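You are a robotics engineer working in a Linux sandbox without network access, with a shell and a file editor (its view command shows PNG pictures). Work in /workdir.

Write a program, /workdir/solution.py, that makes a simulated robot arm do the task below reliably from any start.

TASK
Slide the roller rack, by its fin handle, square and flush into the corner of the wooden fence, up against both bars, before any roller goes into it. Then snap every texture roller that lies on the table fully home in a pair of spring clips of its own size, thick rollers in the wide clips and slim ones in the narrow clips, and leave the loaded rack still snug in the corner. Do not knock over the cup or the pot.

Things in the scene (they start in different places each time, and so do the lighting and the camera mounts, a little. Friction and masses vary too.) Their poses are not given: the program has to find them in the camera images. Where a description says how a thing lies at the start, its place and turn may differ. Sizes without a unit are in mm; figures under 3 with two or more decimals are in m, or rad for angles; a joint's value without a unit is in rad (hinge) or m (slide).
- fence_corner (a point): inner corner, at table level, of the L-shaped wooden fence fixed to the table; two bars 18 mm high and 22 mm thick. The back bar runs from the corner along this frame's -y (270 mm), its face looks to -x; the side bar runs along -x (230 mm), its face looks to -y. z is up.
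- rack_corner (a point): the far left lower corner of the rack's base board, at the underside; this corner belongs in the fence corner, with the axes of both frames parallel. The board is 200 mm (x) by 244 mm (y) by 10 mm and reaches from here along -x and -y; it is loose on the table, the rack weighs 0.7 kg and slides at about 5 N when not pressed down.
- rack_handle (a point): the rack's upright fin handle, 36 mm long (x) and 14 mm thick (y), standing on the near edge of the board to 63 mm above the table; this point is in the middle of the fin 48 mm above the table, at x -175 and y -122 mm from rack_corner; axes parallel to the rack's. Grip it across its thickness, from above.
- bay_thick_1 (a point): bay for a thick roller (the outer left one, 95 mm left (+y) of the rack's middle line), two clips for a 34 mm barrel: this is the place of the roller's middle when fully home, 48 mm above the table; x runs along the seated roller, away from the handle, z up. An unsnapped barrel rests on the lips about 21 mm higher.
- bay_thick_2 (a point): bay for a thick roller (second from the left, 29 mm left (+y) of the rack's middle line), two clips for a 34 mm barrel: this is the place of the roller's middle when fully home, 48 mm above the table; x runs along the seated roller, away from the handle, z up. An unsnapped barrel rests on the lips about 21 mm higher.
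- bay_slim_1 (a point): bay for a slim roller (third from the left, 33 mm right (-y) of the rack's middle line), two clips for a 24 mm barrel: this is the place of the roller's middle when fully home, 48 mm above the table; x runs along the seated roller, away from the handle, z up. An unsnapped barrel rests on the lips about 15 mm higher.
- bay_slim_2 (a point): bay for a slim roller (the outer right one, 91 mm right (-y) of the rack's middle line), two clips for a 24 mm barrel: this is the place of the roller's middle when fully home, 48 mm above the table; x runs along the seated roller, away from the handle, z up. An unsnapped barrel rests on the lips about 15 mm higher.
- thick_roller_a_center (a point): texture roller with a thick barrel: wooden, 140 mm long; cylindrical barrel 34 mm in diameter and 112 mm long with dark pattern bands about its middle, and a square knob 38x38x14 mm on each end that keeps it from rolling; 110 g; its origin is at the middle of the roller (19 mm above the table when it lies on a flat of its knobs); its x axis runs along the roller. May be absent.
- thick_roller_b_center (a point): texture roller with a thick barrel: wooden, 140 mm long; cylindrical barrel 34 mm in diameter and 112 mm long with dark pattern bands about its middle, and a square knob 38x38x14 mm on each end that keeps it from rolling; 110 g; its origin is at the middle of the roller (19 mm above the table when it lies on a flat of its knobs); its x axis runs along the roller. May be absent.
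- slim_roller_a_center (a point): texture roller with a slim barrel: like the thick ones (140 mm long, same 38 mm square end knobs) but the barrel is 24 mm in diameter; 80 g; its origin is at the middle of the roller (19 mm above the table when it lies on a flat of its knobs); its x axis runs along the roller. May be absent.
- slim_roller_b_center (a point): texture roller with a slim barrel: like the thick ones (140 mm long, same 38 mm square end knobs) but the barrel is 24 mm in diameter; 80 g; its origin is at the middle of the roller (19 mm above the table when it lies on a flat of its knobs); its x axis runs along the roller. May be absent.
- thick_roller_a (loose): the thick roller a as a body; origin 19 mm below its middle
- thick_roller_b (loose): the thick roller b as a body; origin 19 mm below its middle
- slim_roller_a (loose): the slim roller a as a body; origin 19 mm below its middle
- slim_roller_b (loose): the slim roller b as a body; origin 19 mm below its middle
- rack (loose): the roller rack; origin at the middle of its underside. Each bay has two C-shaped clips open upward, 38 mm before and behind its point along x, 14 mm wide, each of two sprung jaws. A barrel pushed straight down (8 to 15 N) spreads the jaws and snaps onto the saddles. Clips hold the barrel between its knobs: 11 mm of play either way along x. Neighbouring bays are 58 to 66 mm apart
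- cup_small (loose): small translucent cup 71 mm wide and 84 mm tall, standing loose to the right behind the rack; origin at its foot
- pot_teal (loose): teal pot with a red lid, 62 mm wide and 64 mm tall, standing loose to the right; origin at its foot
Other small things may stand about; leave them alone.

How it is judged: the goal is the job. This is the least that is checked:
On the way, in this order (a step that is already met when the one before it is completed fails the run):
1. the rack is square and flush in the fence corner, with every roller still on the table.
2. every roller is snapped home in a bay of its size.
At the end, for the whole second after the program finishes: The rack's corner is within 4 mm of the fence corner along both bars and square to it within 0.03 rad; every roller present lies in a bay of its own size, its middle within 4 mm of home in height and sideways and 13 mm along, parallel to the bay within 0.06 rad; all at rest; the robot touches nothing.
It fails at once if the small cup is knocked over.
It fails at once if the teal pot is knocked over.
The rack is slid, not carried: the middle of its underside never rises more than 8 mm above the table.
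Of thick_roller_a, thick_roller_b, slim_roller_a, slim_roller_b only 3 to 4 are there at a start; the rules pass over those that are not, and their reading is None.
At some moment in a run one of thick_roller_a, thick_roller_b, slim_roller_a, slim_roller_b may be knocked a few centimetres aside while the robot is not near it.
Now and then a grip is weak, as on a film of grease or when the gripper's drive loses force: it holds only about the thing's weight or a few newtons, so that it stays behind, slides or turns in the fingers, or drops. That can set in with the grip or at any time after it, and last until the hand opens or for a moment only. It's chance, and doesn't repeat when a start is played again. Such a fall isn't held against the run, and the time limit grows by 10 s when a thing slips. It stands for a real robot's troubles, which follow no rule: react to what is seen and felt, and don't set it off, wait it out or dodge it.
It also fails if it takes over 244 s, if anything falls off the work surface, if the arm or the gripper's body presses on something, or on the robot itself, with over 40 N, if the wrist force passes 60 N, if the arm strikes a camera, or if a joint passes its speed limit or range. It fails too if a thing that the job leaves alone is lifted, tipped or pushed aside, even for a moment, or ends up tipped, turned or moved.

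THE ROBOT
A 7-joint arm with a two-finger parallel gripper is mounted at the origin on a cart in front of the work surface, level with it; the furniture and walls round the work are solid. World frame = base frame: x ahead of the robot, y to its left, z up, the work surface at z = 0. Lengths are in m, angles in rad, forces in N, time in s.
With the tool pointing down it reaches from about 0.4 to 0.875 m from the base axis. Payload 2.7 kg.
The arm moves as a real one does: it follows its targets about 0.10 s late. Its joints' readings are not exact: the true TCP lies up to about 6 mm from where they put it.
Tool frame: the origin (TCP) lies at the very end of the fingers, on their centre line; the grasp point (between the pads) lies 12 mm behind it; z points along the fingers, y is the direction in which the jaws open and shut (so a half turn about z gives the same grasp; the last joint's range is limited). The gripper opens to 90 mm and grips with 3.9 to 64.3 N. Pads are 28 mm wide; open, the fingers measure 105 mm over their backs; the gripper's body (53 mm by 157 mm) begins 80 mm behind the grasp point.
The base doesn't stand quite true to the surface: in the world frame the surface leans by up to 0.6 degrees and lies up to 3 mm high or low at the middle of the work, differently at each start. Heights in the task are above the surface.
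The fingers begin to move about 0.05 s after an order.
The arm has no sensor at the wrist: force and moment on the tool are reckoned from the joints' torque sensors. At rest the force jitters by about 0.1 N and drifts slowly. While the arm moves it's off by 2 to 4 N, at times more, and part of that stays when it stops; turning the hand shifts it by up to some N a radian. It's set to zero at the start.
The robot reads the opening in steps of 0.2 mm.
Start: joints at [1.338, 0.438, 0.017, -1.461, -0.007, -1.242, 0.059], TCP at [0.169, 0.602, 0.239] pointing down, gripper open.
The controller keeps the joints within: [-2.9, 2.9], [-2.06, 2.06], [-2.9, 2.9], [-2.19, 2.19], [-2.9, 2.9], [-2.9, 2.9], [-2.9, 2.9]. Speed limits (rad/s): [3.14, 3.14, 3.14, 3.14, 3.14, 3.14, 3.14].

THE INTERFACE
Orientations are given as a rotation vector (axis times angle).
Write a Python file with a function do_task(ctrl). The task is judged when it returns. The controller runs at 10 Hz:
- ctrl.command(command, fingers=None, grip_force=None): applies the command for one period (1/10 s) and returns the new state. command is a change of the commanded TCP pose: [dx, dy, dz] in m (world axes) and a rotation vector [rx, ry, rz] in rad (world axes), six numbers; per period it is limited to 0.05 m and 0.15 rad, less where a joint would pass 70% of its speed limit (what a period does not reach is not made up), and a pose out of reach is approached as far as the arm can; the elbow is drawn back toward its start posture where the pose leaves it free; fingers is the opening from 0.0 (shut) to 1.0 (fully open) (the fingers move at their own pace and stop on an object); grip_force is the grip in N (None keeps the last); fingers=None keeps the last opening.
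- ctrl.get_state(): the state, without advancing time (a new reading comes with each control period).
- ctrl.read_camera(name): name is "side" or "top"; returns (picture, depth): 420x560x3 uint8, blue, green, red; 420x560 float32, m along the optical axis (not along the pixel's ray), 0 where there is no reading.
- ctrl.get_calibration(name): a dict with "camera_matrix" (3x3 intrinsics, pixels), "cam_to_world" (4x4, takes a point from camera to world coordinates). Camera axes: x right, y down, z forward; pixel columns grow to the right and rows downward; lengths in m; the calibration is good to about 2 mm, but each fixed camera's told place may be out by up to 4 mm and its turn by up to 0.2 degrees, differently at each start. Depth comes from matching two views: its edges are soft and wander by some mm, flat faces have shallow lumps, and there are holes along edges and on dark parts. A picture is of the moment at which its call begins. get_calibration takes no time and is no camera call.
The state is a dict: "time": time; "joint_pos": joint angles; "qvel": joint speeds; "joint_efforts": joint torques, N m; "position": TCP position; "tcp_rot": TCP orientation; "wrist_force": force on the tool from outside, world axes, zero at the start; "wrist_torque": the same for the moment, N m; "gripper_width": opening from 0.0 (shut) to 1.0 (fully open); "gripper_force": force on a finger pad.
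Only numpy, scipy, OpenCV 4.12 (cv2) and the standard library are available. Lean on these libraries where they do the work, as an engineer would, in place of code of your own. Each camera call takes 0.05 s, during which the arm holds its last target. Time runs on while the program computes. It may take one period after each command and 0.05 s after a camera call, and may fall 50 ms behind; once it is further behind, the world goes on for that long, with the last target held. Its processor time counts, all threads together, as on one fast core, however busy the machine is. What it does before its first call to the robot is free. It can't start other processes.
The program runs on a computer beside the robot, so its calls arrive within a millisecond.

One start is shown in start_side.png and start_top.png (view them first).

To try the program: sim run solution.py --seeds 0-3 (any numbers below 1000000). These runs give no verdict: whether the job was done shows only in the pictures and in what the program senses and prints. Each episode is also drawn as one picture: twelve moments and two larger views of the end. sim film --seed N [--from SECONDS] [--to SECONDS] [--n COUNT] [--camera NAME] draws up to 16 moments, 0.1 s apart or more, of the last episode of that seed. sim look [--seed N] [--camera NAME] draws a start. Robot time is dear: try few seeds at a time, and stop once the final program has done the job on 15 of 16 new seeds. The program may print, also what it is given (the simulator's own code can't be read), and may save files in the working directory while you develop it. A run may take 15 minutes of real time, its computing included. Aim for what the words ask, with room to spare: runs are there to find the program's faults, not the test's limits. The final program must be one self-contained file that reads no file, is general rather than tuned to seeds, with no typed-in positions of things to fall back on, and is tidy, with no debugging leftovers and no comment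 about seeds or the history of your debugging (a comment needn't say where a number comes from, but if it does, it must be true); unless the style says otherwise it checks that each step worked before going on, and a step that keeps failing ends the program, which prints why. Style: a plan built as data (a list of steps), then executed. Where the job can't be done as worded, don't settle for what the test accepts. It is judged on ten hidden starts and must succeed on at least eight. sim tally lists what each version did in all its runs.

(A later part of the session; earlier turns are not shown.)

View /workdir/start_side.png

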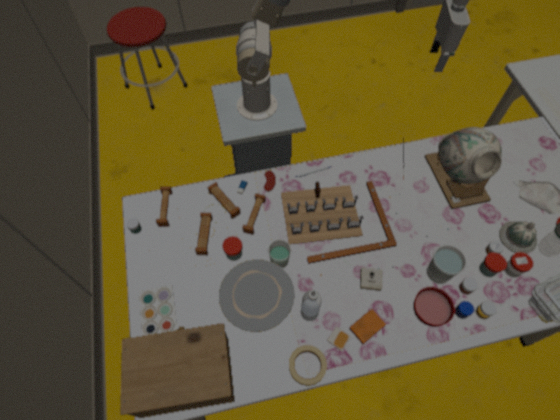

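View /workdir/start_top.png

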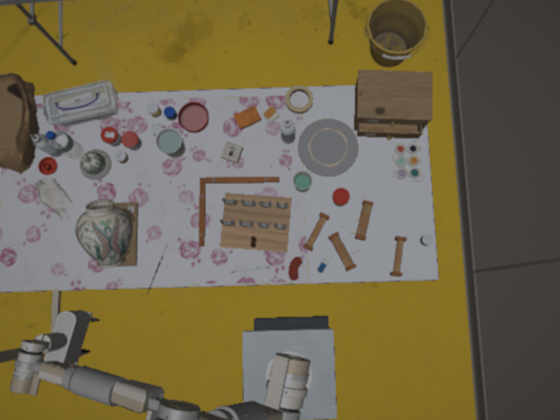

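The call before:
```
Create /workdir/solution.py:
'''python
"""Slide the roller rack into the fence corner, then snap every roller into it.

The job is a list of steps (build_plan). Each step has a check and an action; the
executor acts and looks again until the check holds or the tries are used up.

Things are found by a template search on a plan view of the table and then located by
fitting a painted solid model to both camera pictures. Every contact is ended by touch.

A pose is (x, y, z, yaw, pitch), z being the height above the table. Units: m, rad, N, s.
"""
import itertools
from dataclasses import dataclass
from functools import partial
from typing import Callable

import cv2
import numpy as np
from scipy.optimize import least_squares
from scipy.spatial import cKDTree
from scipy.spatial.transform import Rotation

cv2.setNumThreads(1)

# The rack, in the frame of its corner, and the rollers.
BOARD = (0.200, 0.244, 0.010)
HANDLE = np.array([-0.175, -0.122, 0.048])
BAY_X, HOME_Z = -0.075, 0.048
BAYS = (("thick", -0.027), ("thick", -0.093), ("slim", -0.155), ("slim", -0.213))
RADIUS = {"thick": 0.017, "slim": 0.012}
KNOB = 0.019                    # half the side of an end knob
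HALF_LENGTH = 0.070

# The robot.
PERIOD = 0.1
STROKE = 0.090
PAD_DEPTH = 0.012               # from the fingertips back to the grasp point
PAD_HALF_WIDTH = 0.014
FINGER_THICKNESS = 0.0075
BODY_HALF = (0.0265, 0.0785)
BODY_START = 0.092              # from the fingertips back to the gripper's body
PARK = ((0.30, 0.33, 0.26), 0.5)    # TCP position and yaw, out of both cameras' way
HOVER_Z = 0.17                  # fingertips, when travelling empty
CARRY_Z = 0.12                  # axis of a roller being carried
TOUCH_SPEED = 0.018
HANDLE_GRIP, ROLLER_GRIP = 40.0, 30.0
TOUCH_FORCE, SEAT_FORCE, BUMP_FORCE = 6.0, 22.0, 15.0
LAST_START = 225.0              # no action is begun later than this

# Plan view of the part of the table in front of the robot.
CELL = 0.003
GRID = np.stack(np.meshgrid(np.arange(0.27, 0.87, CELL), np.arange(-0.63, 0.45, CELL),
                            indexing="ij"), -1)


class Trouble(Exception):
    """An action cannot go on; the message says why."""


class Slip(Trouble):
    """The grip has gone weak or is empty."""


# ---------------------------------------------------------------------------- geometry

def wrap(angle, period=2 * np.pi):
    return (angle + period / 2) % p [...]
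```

```bash
cd /workdir; cat > dev/replay.py <<'E'
import sys,time,pickle,itertools;sys.path.insert(0,'.')
import numpy as np
import solution as S
np.set_printoptions(precision=4,suppress=True,linewidth=200)
class Fake:
    def load(s,f):
        d=pickle.load(open(f,'rb'))
        if isinstance(d,dict): s.fr,s.st,s.cal=d,d['state'],d
        else: s.fr,s.st,s.cal=d
        s.it={n:itertools.cycle(s.fr[n]) for n in('top','side')}
    def get_state(s): return s.st
    def get_calibration(s,n): return s.cal[n+'_cal']
    def read_camera(s,n): return next(s.it[n])
def rep(j):
    print('  rack',S.to_local(j.rack[:3],j.fence)*1000,round(j.rack[3]-j.fence[3],4),[(r.size,r.on_table,j.bay_of(r),bool(j.is_home(r))) for r in j.rollers])
if __name__=='__main__':
  c=Fake()
  if 'a' in sys.argv[1]:
    for k in range(8):
        c.load(f'data/cap{k}.pkl');t=time.process_time();j=S.Job(c);print(k,time.process_time()-t,j.fence);rep(j)
        print([np.array(j.choose_grasp(r)) for r in j.rollers])
  if 'b' in sys.argv[1]:
    for K in(1,2):
        c.load(f'data/s{K}_start.pkl');j=S.Job(c)
        c.load(f'data/s{K}_cornered.pkl');j.look();rep(j);j.rack_is_empty=False
        for i in range(4 if K==1 else 3):
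            c.load(f'data/s{K}_done{i}.pkl');t=time.process_time();j.look();print(K,i,time.process_time()-t);rep(j)
E
export OMP_NUM_THREADS=1 OPENBLAS_NUM_THREADS=1; python3 dev/replay.py ab
```

```text
New file created successfully at /workdir/solution.py
```

```text
   cand 0.79 [ 0.447  -0.366   0.022   2.7489  0.    ] [ 0.447  -0.3672  0.0188  2.7236  0.0266  0.0155] 0.94
   cand 0.72 [ 0.459 -0.279  0.022  2.618  0.   ] [ 0.463  -0.282   0.0167  2.6773 -0.0062  0.0157] 0.85
   cand 0.65 [ 0.51   -0.174   0.022   2.8798  0.    ] [ 0.51   -0.1753  0.0159  2.8249  0.0039  0.0111] 0.95
   cand 0.63 [ 0.6   -0.33   0.022  0.     0.   ] [ 0.5951 -0.3282  0.0204 -0.006   0.0428  0.0109] 0.82
   cand 0.49 [ 0.852  -0.444   0.022   1.5708  0.    ] [ 0.9149 -0.4289  0.0665  1.6642 -0.4546  0.0976] 0.93
0 2.059561136 [ 0.6839  0.2752  0.     -0.1754  0.    ]
  rack [-54.8386 -33.4397   0.    ] 0.1158 [('thick', np.True_, None, False), ('thick', np.True_, None, False), ('slim', np.True_, None, False), ('slim', np.True_, None, False)]
[array([0.0152, 0.    , 0.015 ]), array([0.0152, 0.    , 0.015 ]), array([0.0152, 0.    , 0.015 ]), array([0.0148, 0.    , 0.015 ])]
   cand 0.78 [ 0.555  -0.126   0.022   2.0944  0.    ] [ 0.555  -0.1245  0.0259  2.1176 -0.0085  0.0155] 0.94
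   cand 0.68 [ 0.495  -0.318   0.022   1.7017  0.    ] [ 0.4954 -0.3144  0.0293  1.6333  0.032   0.0155] 0.87
   cand 0.64 [ 0.645 -0.273  0.022  2.618  0.   ] [ 0.6461 -0.2713  0.0221  2.6023 -0.0162  0.0109] 0.95
   cand 0.62 [ 0.492  -0.447   0.022   2.2253  0.    ] [ 0.4932 -0.4436  0.0269  2.1619  0.0135  0.011 ] 0.81
   cand 0.51 [ 0.852  -0.441   0.022   1.5708  0.    ] [ 0.8986 -0.4318  0.0715  1.6851 -0.2826  0.0818] 0.91
1 1.9226582799999998 [0.6777 0.3375 0.     0.1598 0.    ]
  rack [-46.7796 -71.6533   0.    ] -0.0444 [('thick', np.True_, None, False), ('thick', np.False_, None, False), ('slim', np.True_, None, False), ('slim', np.True_, None, False)]
[array([0.0152, 0.    , 0.015 ]), array([0.0152, 0.    , 0.015 ]), array([0.0152, 0.    , 0.015 ]), array([0.0102, 0.    , 0.011 ])]
   cand 0.76 [ 0.405  -0.315   0.022   0.1309  0.    ] [ 0.4013 -0.3145  0.0275  0.1129  0.0892  0.0156] 0.83
   cand 0.66 [ 0.492  -0.156   0.022   0.9163  0.    ] [ 0.4941 -0.1559  0.0235  0.9728  0.0026  0.0109] 0.92
   cand 0.63 [ 0.552  -0.306   0.022   0.3927  0.    ] [ 0.5507 -0.3066  0.0259  0.392   0.0047  0.0109] 0.77
   cand 0.5 [ 0.852  -0.447   0.022   1.5708  0.    ] [ 0.8787 -0.4405  0.079   1.5905 -0.1802  0.0628] 0.9
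2 2.00022272 [ 0.7025  0.305   0.     -0.1022  0.    ]
  rack [-57.7358 -44.7509   0.    ] 0.0913 [('thick', np.False_, None, False), ('slim', np.True_, None, False), ('slim', np.True_, None, False)]
[array([0.0152, 0.    , 0.015 ]), array([0.0152, 0.    , 0.015 ]), array([0.0152, 0.    , 0.015 ])]
   cand 0.78 [ 0.612  -0.261   0.022   2.8798  0.    ] [ 0.6099 -0.2605  0.0218  2.9162 -0.0392  0.0165] 0.89
   cand 0.74 [ 0.468  -0.21    0.022   2.3562  0.    ] [ 0.4696 -0.2094  0.0231  2.4372 -0.0003  0.0162] 0.86
   cand 0.66 [ 0.426  -0.378   0.022   1.5708  0.    ] [ 0.4277 -0.374   0.0235  1.5537  0.0044  0.0112] 0.85
   cand 0.67 [ 0.36   -0.252   0.022   1.8326  0.    ] [ 0.3635 -0.2529  0.0254  1.9147 -0.0173  0.0112] 0.82
   cand 0.51 [ 0.852  -0.444   0.022   1.5708  0.    ] [ 0.8746 -0.437   0.0814  1.5665 -0.1548  0.0635] 0.89
3 2.006735658 [0.678  0.2735 0.     0.047  0.    ]
  rack [-30.1738 -72.8287   0.    ] -0.1377 [('thick', np.True_, None, False), ('thick', np.True_, None, False), ('slim', np.True_, None, False), ('slim', np.True_, None, False)]
[array([0.0136, 0.006 , 0.015 ]), array([0.0152, 0.    , 0.015 ]), array([0.0152, 0.    , 0.015 ]), array([ 0.0128, -0.012 ,  0.015 ])]
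   cand 0.79 [ 0.441  -0.264   0.022   1.0472  0.    ] [ 0.4404 -0.2654  0.0153  1.033  -0.0302  0.016 ] 0.87
   cand 0.72 [ 0.54   -0.42    0.022   1.5708  0.    ] [ 0.5389 -0.4152  0.0144  1.5284 -0.0285  0.0158] 0.87
   cand 0.66 [ 0.474  -0.12    0.022   1.0472  0.    ] [ 0.4744 -0.1187  0.0174  1.0697 -0.0222  0.0111] 0.87
   cand 0.63 [ 0.549  -0.27    0.022   1.7017  0.    ] [ 0.5468 -0.2736  0.0162  1.6739 -0.0118  0.0108] 0.77
   cand 0.51 [ 0.852  -0.441   0.022   1.5708  0.    ] [ 0.8692 -0.4468  0.0524  1.5865 -0.0151  0.042 ] 0.86
4 1.983112385 [ 0.6962  0.3024  0.     -0.1446  0.    ]
  rack [-20.5542 -78.246    0.    ] -0.2231 [('thick', np.True_, None, False), ('thick', np.True_, None, False), ('slim', np.True_, None, False), ('slim', np.True_, None, False)]
[array([0.0152, 0.    , 0.015 ]), array([0.0152, 0.    , 0.015 ]), array([0.0152, 0.    , 0.015 ]), array([0.0152, 0.    , 0.015 ])]
   cand 0.79 [ 0.405 -0.369  0.022  0.     0.   ] [ 0.4037 -0.3666  0.0338  0.0201  0.1362  0.016 ] 0.95
   cand 0.66 [ 0.498  -0.111   0.022   1.0472  0.    ] [ 0.501  -0.1098  0.0279  1.0049  0.0224  0.0108] 0.94
   cand 0.65 [ 0.585  -0.291   0.022   2.4871  0.    ] [ 0.5851 -0.2891  0.0266  2.4767 -0.0149  0.0109] 0.94
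   cand 0.49 [ 0.852  -0.444   0.022   1.5708  0.    ] [ 0.8844 -0.4317  0.0867  1.6464 -0.3696  0.0691] 0.92
5 1.8632752240000006 [ 0.6891  0.2852  0.     -0.0446  0.    ]
  rack [-25.8484 -66.4165   0.    ] -0.0849 [('thick', np.False_, None, False), ('slim', np.False_, None, False), ('slim', np.True_, None, False)]
[array([0.0152, 0.    , 0.015 ]), array([0.0152, 0.    , 0.015 ]), array([0.0152, 0.    , 0.015 ])]
   cand 0.79 [ 0.576  -0.408   0.022   1.7017  0.    ] [ 0.5755 -0.4047  0.0167  1.6636  0.0022  0.0162] 0.94
   cand 0.78 [ 0.423  -0.288   0.022   2.2253  0.    ] [ 0.4245 -0.2877  0.0186  2.1629 -0.0079  0.0161] 0.94
   cand 0.69 [ 0.666  -0.273   0.022   2.7489  0.    ] [ 0.6657 -0.2724  0.0131  2.7703 -0.0233  0.0114] 0.94
   cand 0.67 [ 0.48   -0.213   0.022   2.3562  0.    ] [ 0.4803 -0.2138  0.0198  2.2985  0.0066  0.0111] 0.93
   cand 0.51 [ 0.852  -0.444   0.022   1.5708  0.    ] [ 0.8774 -0.4397  0.0732  1.5626 -0.1817  0.0639] 0.92
6 2.069439084999999 [ 0.7146  0.2627  0.     -0.0072  0.    ]
  rack [  -9.1892 -101.8411    0.    ] -0.2492 [('thick', np.True_, None, False), ('thick', np.True_, None, False), ('slim', np.True_, None, False), ('slim', np.True_, None, False)]
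[array([ 0.014, -0.006,  0.015]), array([0.0152, 0.    , 0.015 ]), array([0.009, 0.03 , 0.015]), array([0.0152, 0.    , 0.015 ])]
   cand 0.79 [ 0.528  -0.435   0.022   2.2253  0.    ] [ 0.5272 -0.4345  0.0196  2.27   -0.0097  0.0158] 0.85
   cand 0.75 [ 0.357  -0.378   0.022   1.4399  0.    ] [ 0.3565 -0.3766  0.0211  1.3684  0.0543  0.0161] 0.89
   cand 0.68 [ 0.435  -0.312   0.022   2.0944  0.    ] [ 0.4347 -0.312   0.0209  2.0693 -0.0046  0.0109] 0.8
   cand 0.51 [ 0.852  -0.444   0.022   1.5708  0.    ] [ 0.8761 -0.4396  0.0809  1.5693 -0.1743  0.0617] 0.9
   cand 0.37 [ 0.852  -0.318   0.022   1.5708  0.    ] [ 0.8666 -0.3349  0.0476  1.4256 -0.1429  0.037 ] 0.9
7 2.02514062 [0.6815 0.2976 0.     0.0539 0.    ]
  rack [-31.0522 -84.9182   0.    ] -0.132 [('thick', np.True_, None, False), ('thick', np.True_, None, False), ('slim', np.True_, None, False)]
[array([0.0152, 0.    , 0.015 ]), array([0.0152, 0.    , 0.015 ]), array([ 0.0128, -0.012 ,  0.015 ])]
   cand 0.78 [ 0.555  -0.126   0.022   2.0944  0.    ] [ 0.5549 -0.1245  0.0258  2.1169 -0.0097  0.0155] 0.94
   cand 0.68 [ 0.495  -0.318   0.022   1.7017  0.    ] [ 0.4954 -0.3144  0.0295  1.6322  0.0329  0.0155] 0.86
   cand 0.64 [ 0.645 -0.273  0.022  2.618  0.   ] [ 0.646  -0.2713  0.022   2.602  -0.0164  0.0109] 0.95
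   cand 0.62 [ 0.492  -0.447   0.022   2.2253  0.    ] [ 0.4933 -0.4435  0.0271  2.161   0.0146  0.0109] 0.81
   cand 0.51 [ 0.852  -0.441   0.022   1.5708  0.    ] [ 0.8997 -0.4316  0.0683  1.6671 -0.3166  0.0827] 0.91
   cand 0.78 [ 0.555  -0.126   0.022   2.0944  0.    ] [ 0.555  -0.1245  0.0258  2.1173 -0.0077  0.0155] 0.94
   cand 0.68 [ 0.495  -0.318   0.022   1.7017  0.    ] [ 0.4954 -0.3144  0.0295  1.6321  0.033   0.0155] 0.87
   cand 0.64 [ 0.645 -0.273  0.022  2.618  0.   ] [ 0.6461 -0.2713  0.0221  2.6026 -0.0167  0.0109] 0.95
   cand 0.63 [ 0.492  -0.447   0.022   2.2253  0.    ] [ 0.4933 -0.4436  0.0271  2.161   0.0131  0.011 ] 0.82
   cand 0.51 [ 0.852  -0.441   0.022   1.5708  0.    ] [ 0.8737 -0.4343  0.0834  1.5272 -0.1263  0.0599] 0.91
  rack [-0.1961  1.4516  0.    ] 0.0007 [('thick', np.True_, None, False), ('thick', np.False_, None, False), ('slim', np.True_, None, False), ('slim', np.False_, None, False)]
   cand 0.58 [ 0.852  -0.336   0.075   1.5708  0.    ] [ 0.865  -0.3387  0.0623  1.4215 -0.1133  0.032 ] 0.84
   cand 0.58 [ 0.546  -0.111   0.022   2.0944  0.    ] [ 0.5474 -0.1122  0.026   2.0378 -0.0129  0.0155] 0.91
   cand 0.56 [ 0.492  -0.315   0.022   1.7017  0.    ] [ 0.4955 -0.3136  0.0289  1.6371  0.0113  0.0155] 0.95
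   cand 0.56 [ 0.624  -0.234   0.022   2.7489  0.    ] [ 0.6262 -0.238   0.0217  2.661  -0.0343  0.011 ] 0.91
   cand 0.56 [ 0.852  -0.483   0.05    1.5708  0.    ] [ 0.8645 -0.4668  0.0851  1.8627  0.4036  0.0419] 0.92
1 0 1.708949883999999
  rack [-0.3213  1.3957  0.    ] 0.0013 [('thick', np.True_, None, False), ('thick', np.False_, None, False), ('slim', np.True_, None, False)]
   cand 0.59 [ 0.546  -0.114   0.022   1.9635  0.    ] [ 0.5474 -0.1122  0.026   2.0378 -0.0114  0.0154] 0.94
   cand 0.58 [ 0.852  -0.336   0.075   1.5708  0.    ] [ 0.8644 -0.3383  0.0583  1.4107 -0.1404  0.0325] 0.84
   cand 0.56 [ 0.852  -0.483   0.05    1.5708  0.    ] [ 0.8654 -0.4645  0.1024  1.9438  0.5795  0.0435] 0.92
   cand 0.56 [ 0.492  -0.315   0.022   1.7017  0.    ] [ 0.4955 -0.3136  0.029   1.6375  0.012   0.0155] 0.95
   cand 0.43 [0.609  0.108  0.075  0.1309 0.    ] [ 0.6065  0.111   0.0657  0.1461 -0.4586  0.0108] 0.9
1 1 1.7433270380000003
  rack [-0.1708  1.1621  0.    ] 0.0002 [('thick', np.True_, None, False), ('thick', np.False_, None, False), ('slim', np.False_, None, False)]
   cand 0.58 [ 0.852  -0.336   0.075   1.5708  0.    ] [ 0.8653 -0.339   0.0624  1.4271 -0.1159  0.0321] 0.84
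   cand 0.56 [ 0.492  -0.315   0.022   1.7017  0.    ] [ 0.4955 -0.3136  0.0289  1.6371  0.0116  0.0155] 0.95
   cand 0.56 [ 0.852  -0.483   0.05    1.5708  0.    ] [ 0.8653 -0.4676  0.086   1.8601  0.494   0.0422] 0.92
   cand 0.39 [0.615 0.105 0.075 0.    0.   ] [ 0.6107  0.1112  0.0684  0.118  -0.4294  0.0106] 0.87
   cand 0.36 [ 0.402 -0.525  0.05   0.     0.   ] [ 0.3997 -0.5346  0.0646  0.0013 -0.0124  0.014 ] 0.86
1 2 1.7234762850000003
  rack [-0.1024  0.8862  0.    ] -0.0006 [('thick', np.False_, None, False), ('slim', np.False_, ('slim', -0.213), False), ('thick', np.False_, None, False)]
   cand 0.58 [ 0.852  -0.336   0.075   1.5708  0.    ] [ 0.8655 -0.3388  0.0626  1.4185 -0.1241  0.0325] 0.84
   cand 0.56 [ 0.852  -0.483   0.05    1.5708  0.    ] [ 0.8646 -0.4661  0.0894  1.9053  0.2779  0.0441] 0.92
   cand 0.4 [0.612  0.105  0.075  0.1309 0.    ] [ 0.6111  0.1113  0.0686  0.1271 -0.4451  0.0138] 0.8
   cand 0.36 [ 0.408 -0.525  0.05   0.     0.   ] [ 0.4098 -0.5334  0.0633  0.0093 -0.0434  0.0123] 0.82
1 3 1.709284842999999
  rack [0.2143 1.0596 0.    ] 0.0 [('thick', np.False_, None, False), ('slim', np.False_, None, False)]
   cand 0.79 [ 0.441  -0.264   0.022   1.0472  0.    ] [ 0.4404 -0.2654  0.0152  1.0331 -0.0291  0.0159] 0.87
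   cand 0.73 [ 0.54   -0.42    0.022   1.5708  0.    ] [ 0.5389 -0.4153  0.0145  1.5287 -0.0265  0.0158] 0.87
   cand 0.66 [ 0.474  -0.12    0.022   1.0472  0.    ] [ 0.4744 -0.1187  0.0175  1.0693 -0.0243  0.0111] 0.86
   cand 0.63 [ 0.549  -0.27    0.022   1.7017  0.    ] [ 0.5468 -0.2737  0.0162  1.673  -0.0131  0.0108] 0.78
   cand 0.51 [ 0.852  -0.441   0.022   1.5708  0.    ] [ 0.8665 -0.4468  0.054   1.5985 -0.0216  0.0397] 0.85
   cand 0.79 [ 0.441  -0.264   0.022   1.0472  0.    ] [ 0.4404 -0.2654  0.0154  1.0335 -0.0299  0.016 ] 0.87
   cand 0.73 [ 0.54   -0.42    0.022   1.5708  0.    ] [ 0.5389 -0.4153  0.0145  1.5287 -0.0267  0.0157] 0.87
   cand 0.67 [ 0.474  -0.12    0.022   1.0472  0.    ] [ 0.4744 -0.1188  0.0174  1.07   -0.0222  0.0111] 0.87
   cand 0.63 [ 0.549  -0.27    0.022   1.7017  0.    ] [ 0.5468 -0.2736  0.0162  1.6734 -0.0125  0.0108] 0.77
   cand 0.51 [ 0.852  -0.441   0.022   1.5708  0.    ] [ 0.8704 -0.4459  0.0573  1.5548  0.0059  0.0433] 0.85
  rack [-0.0087  0.1383  0.    ] -0.0012 [('thick', np.True_, None, False), ('thick', np.True_, None, False), ('slim', np.True_, None, False), ('slim', np.True_, None, False)]
   cand 0.57 [ 0.852  -0.336   0.075   1.5708  0.    ] [ 0.8633 -0.3416  0.0518  1.4813 -0.1017  0.0246] 0.79
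   cand 0.6 [ 0.852  -0.48    0.05    1.5708  0.    ] [ 0.868  -0.4646  0.0538  1.6134  0.0601  0.038 ] 0.87
   cand 0.54 [ 0.471  -0.117   0.022   1.0472  0.    ] [ 0.4744 -0.1187  0.0174  1.07   -0.0225  0.0111] 0.92
   cand 0.5 [ 0.537  -0.42    0.022   1.5708  0.    ] [ 0.5389 -0.4155  0.0147  1.5288 -0.0255  0.0157] 0.87
   cand 0.51 [ 0.543  -0.267   0.022   1.7017  0.    ] [ 0.5468 -0.2734  0.016   1.6745 -0.0113  0.0109] 0.81
2 0 1.5532434130000006
  rack [0.1165 0.0406 0.    ] -0.0022 [('slim', np.True_, None, False), ('thick', np.True_, None, False), ('slim', np.True_, None, False)]
   cand 0.57 [ 0.852  -0.336   0.075   1.5708  0.    ] [ 0.8632 -0.3416  0.0513  1.4799 -0.107   0.0246] 0.8
   cand 0.6 [ 0.852  -0.48    0.05    1.5708  0.    ] [ 0.8672 -0.4643  0.0545  1.62    0.0538  0.0371] 0.88
   cand 0.54 [ 0.471  -0.117   0.022   1.0472  0.    ] [ 0.4744 -0.1187  0.0173  1.0706 -0.0248  0.0111] 0.91
   cand 0.54 [ 0.51   -0.24    0.022   1.7017  0.    ] [ 0.5128 -0.24    0.0152  1.6772 -0.0125  0.0113] 0.85
2 1 1.398152250999999
  rack [0.1519 0.2904 0.    ] -0.0023 [('slim', np.True_, None, False), ('slim', np.True_, None, False)]
   cand 0.57 [ 0.852  -0.336   0.075   1.5708  0.    ] [ 0.8632 -0.3416  0.0514  1.4812 -0.1061  0.0246] 0.79
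   cand 0.58 [ 0.852  -0.48    0.05    1.5708  0.    ] [ 0.8674 -0.4644  0.0544  1.6172  0.0489  0.0373] 0.88
   cand 0.54 [ 0.471  -0.117   0.022   1.0472  0.    ] [ 0.4745 -0.1183  0.0174  1.077  -0.0214  0.0111] 0.91
   cand 0.54 [ 0.51   -0.24    0.022   1.7017  0.    ] [ 0.5128 -0.24    0.0151  1.6771 -0.0127  0.0113] 0.85
2 2 1.4508466210000037
  rack [0.1557 0.3066 0.    ] -0.0023 [('slim', np.True_, None, False), ('slim', np.True_, None, False)]
```

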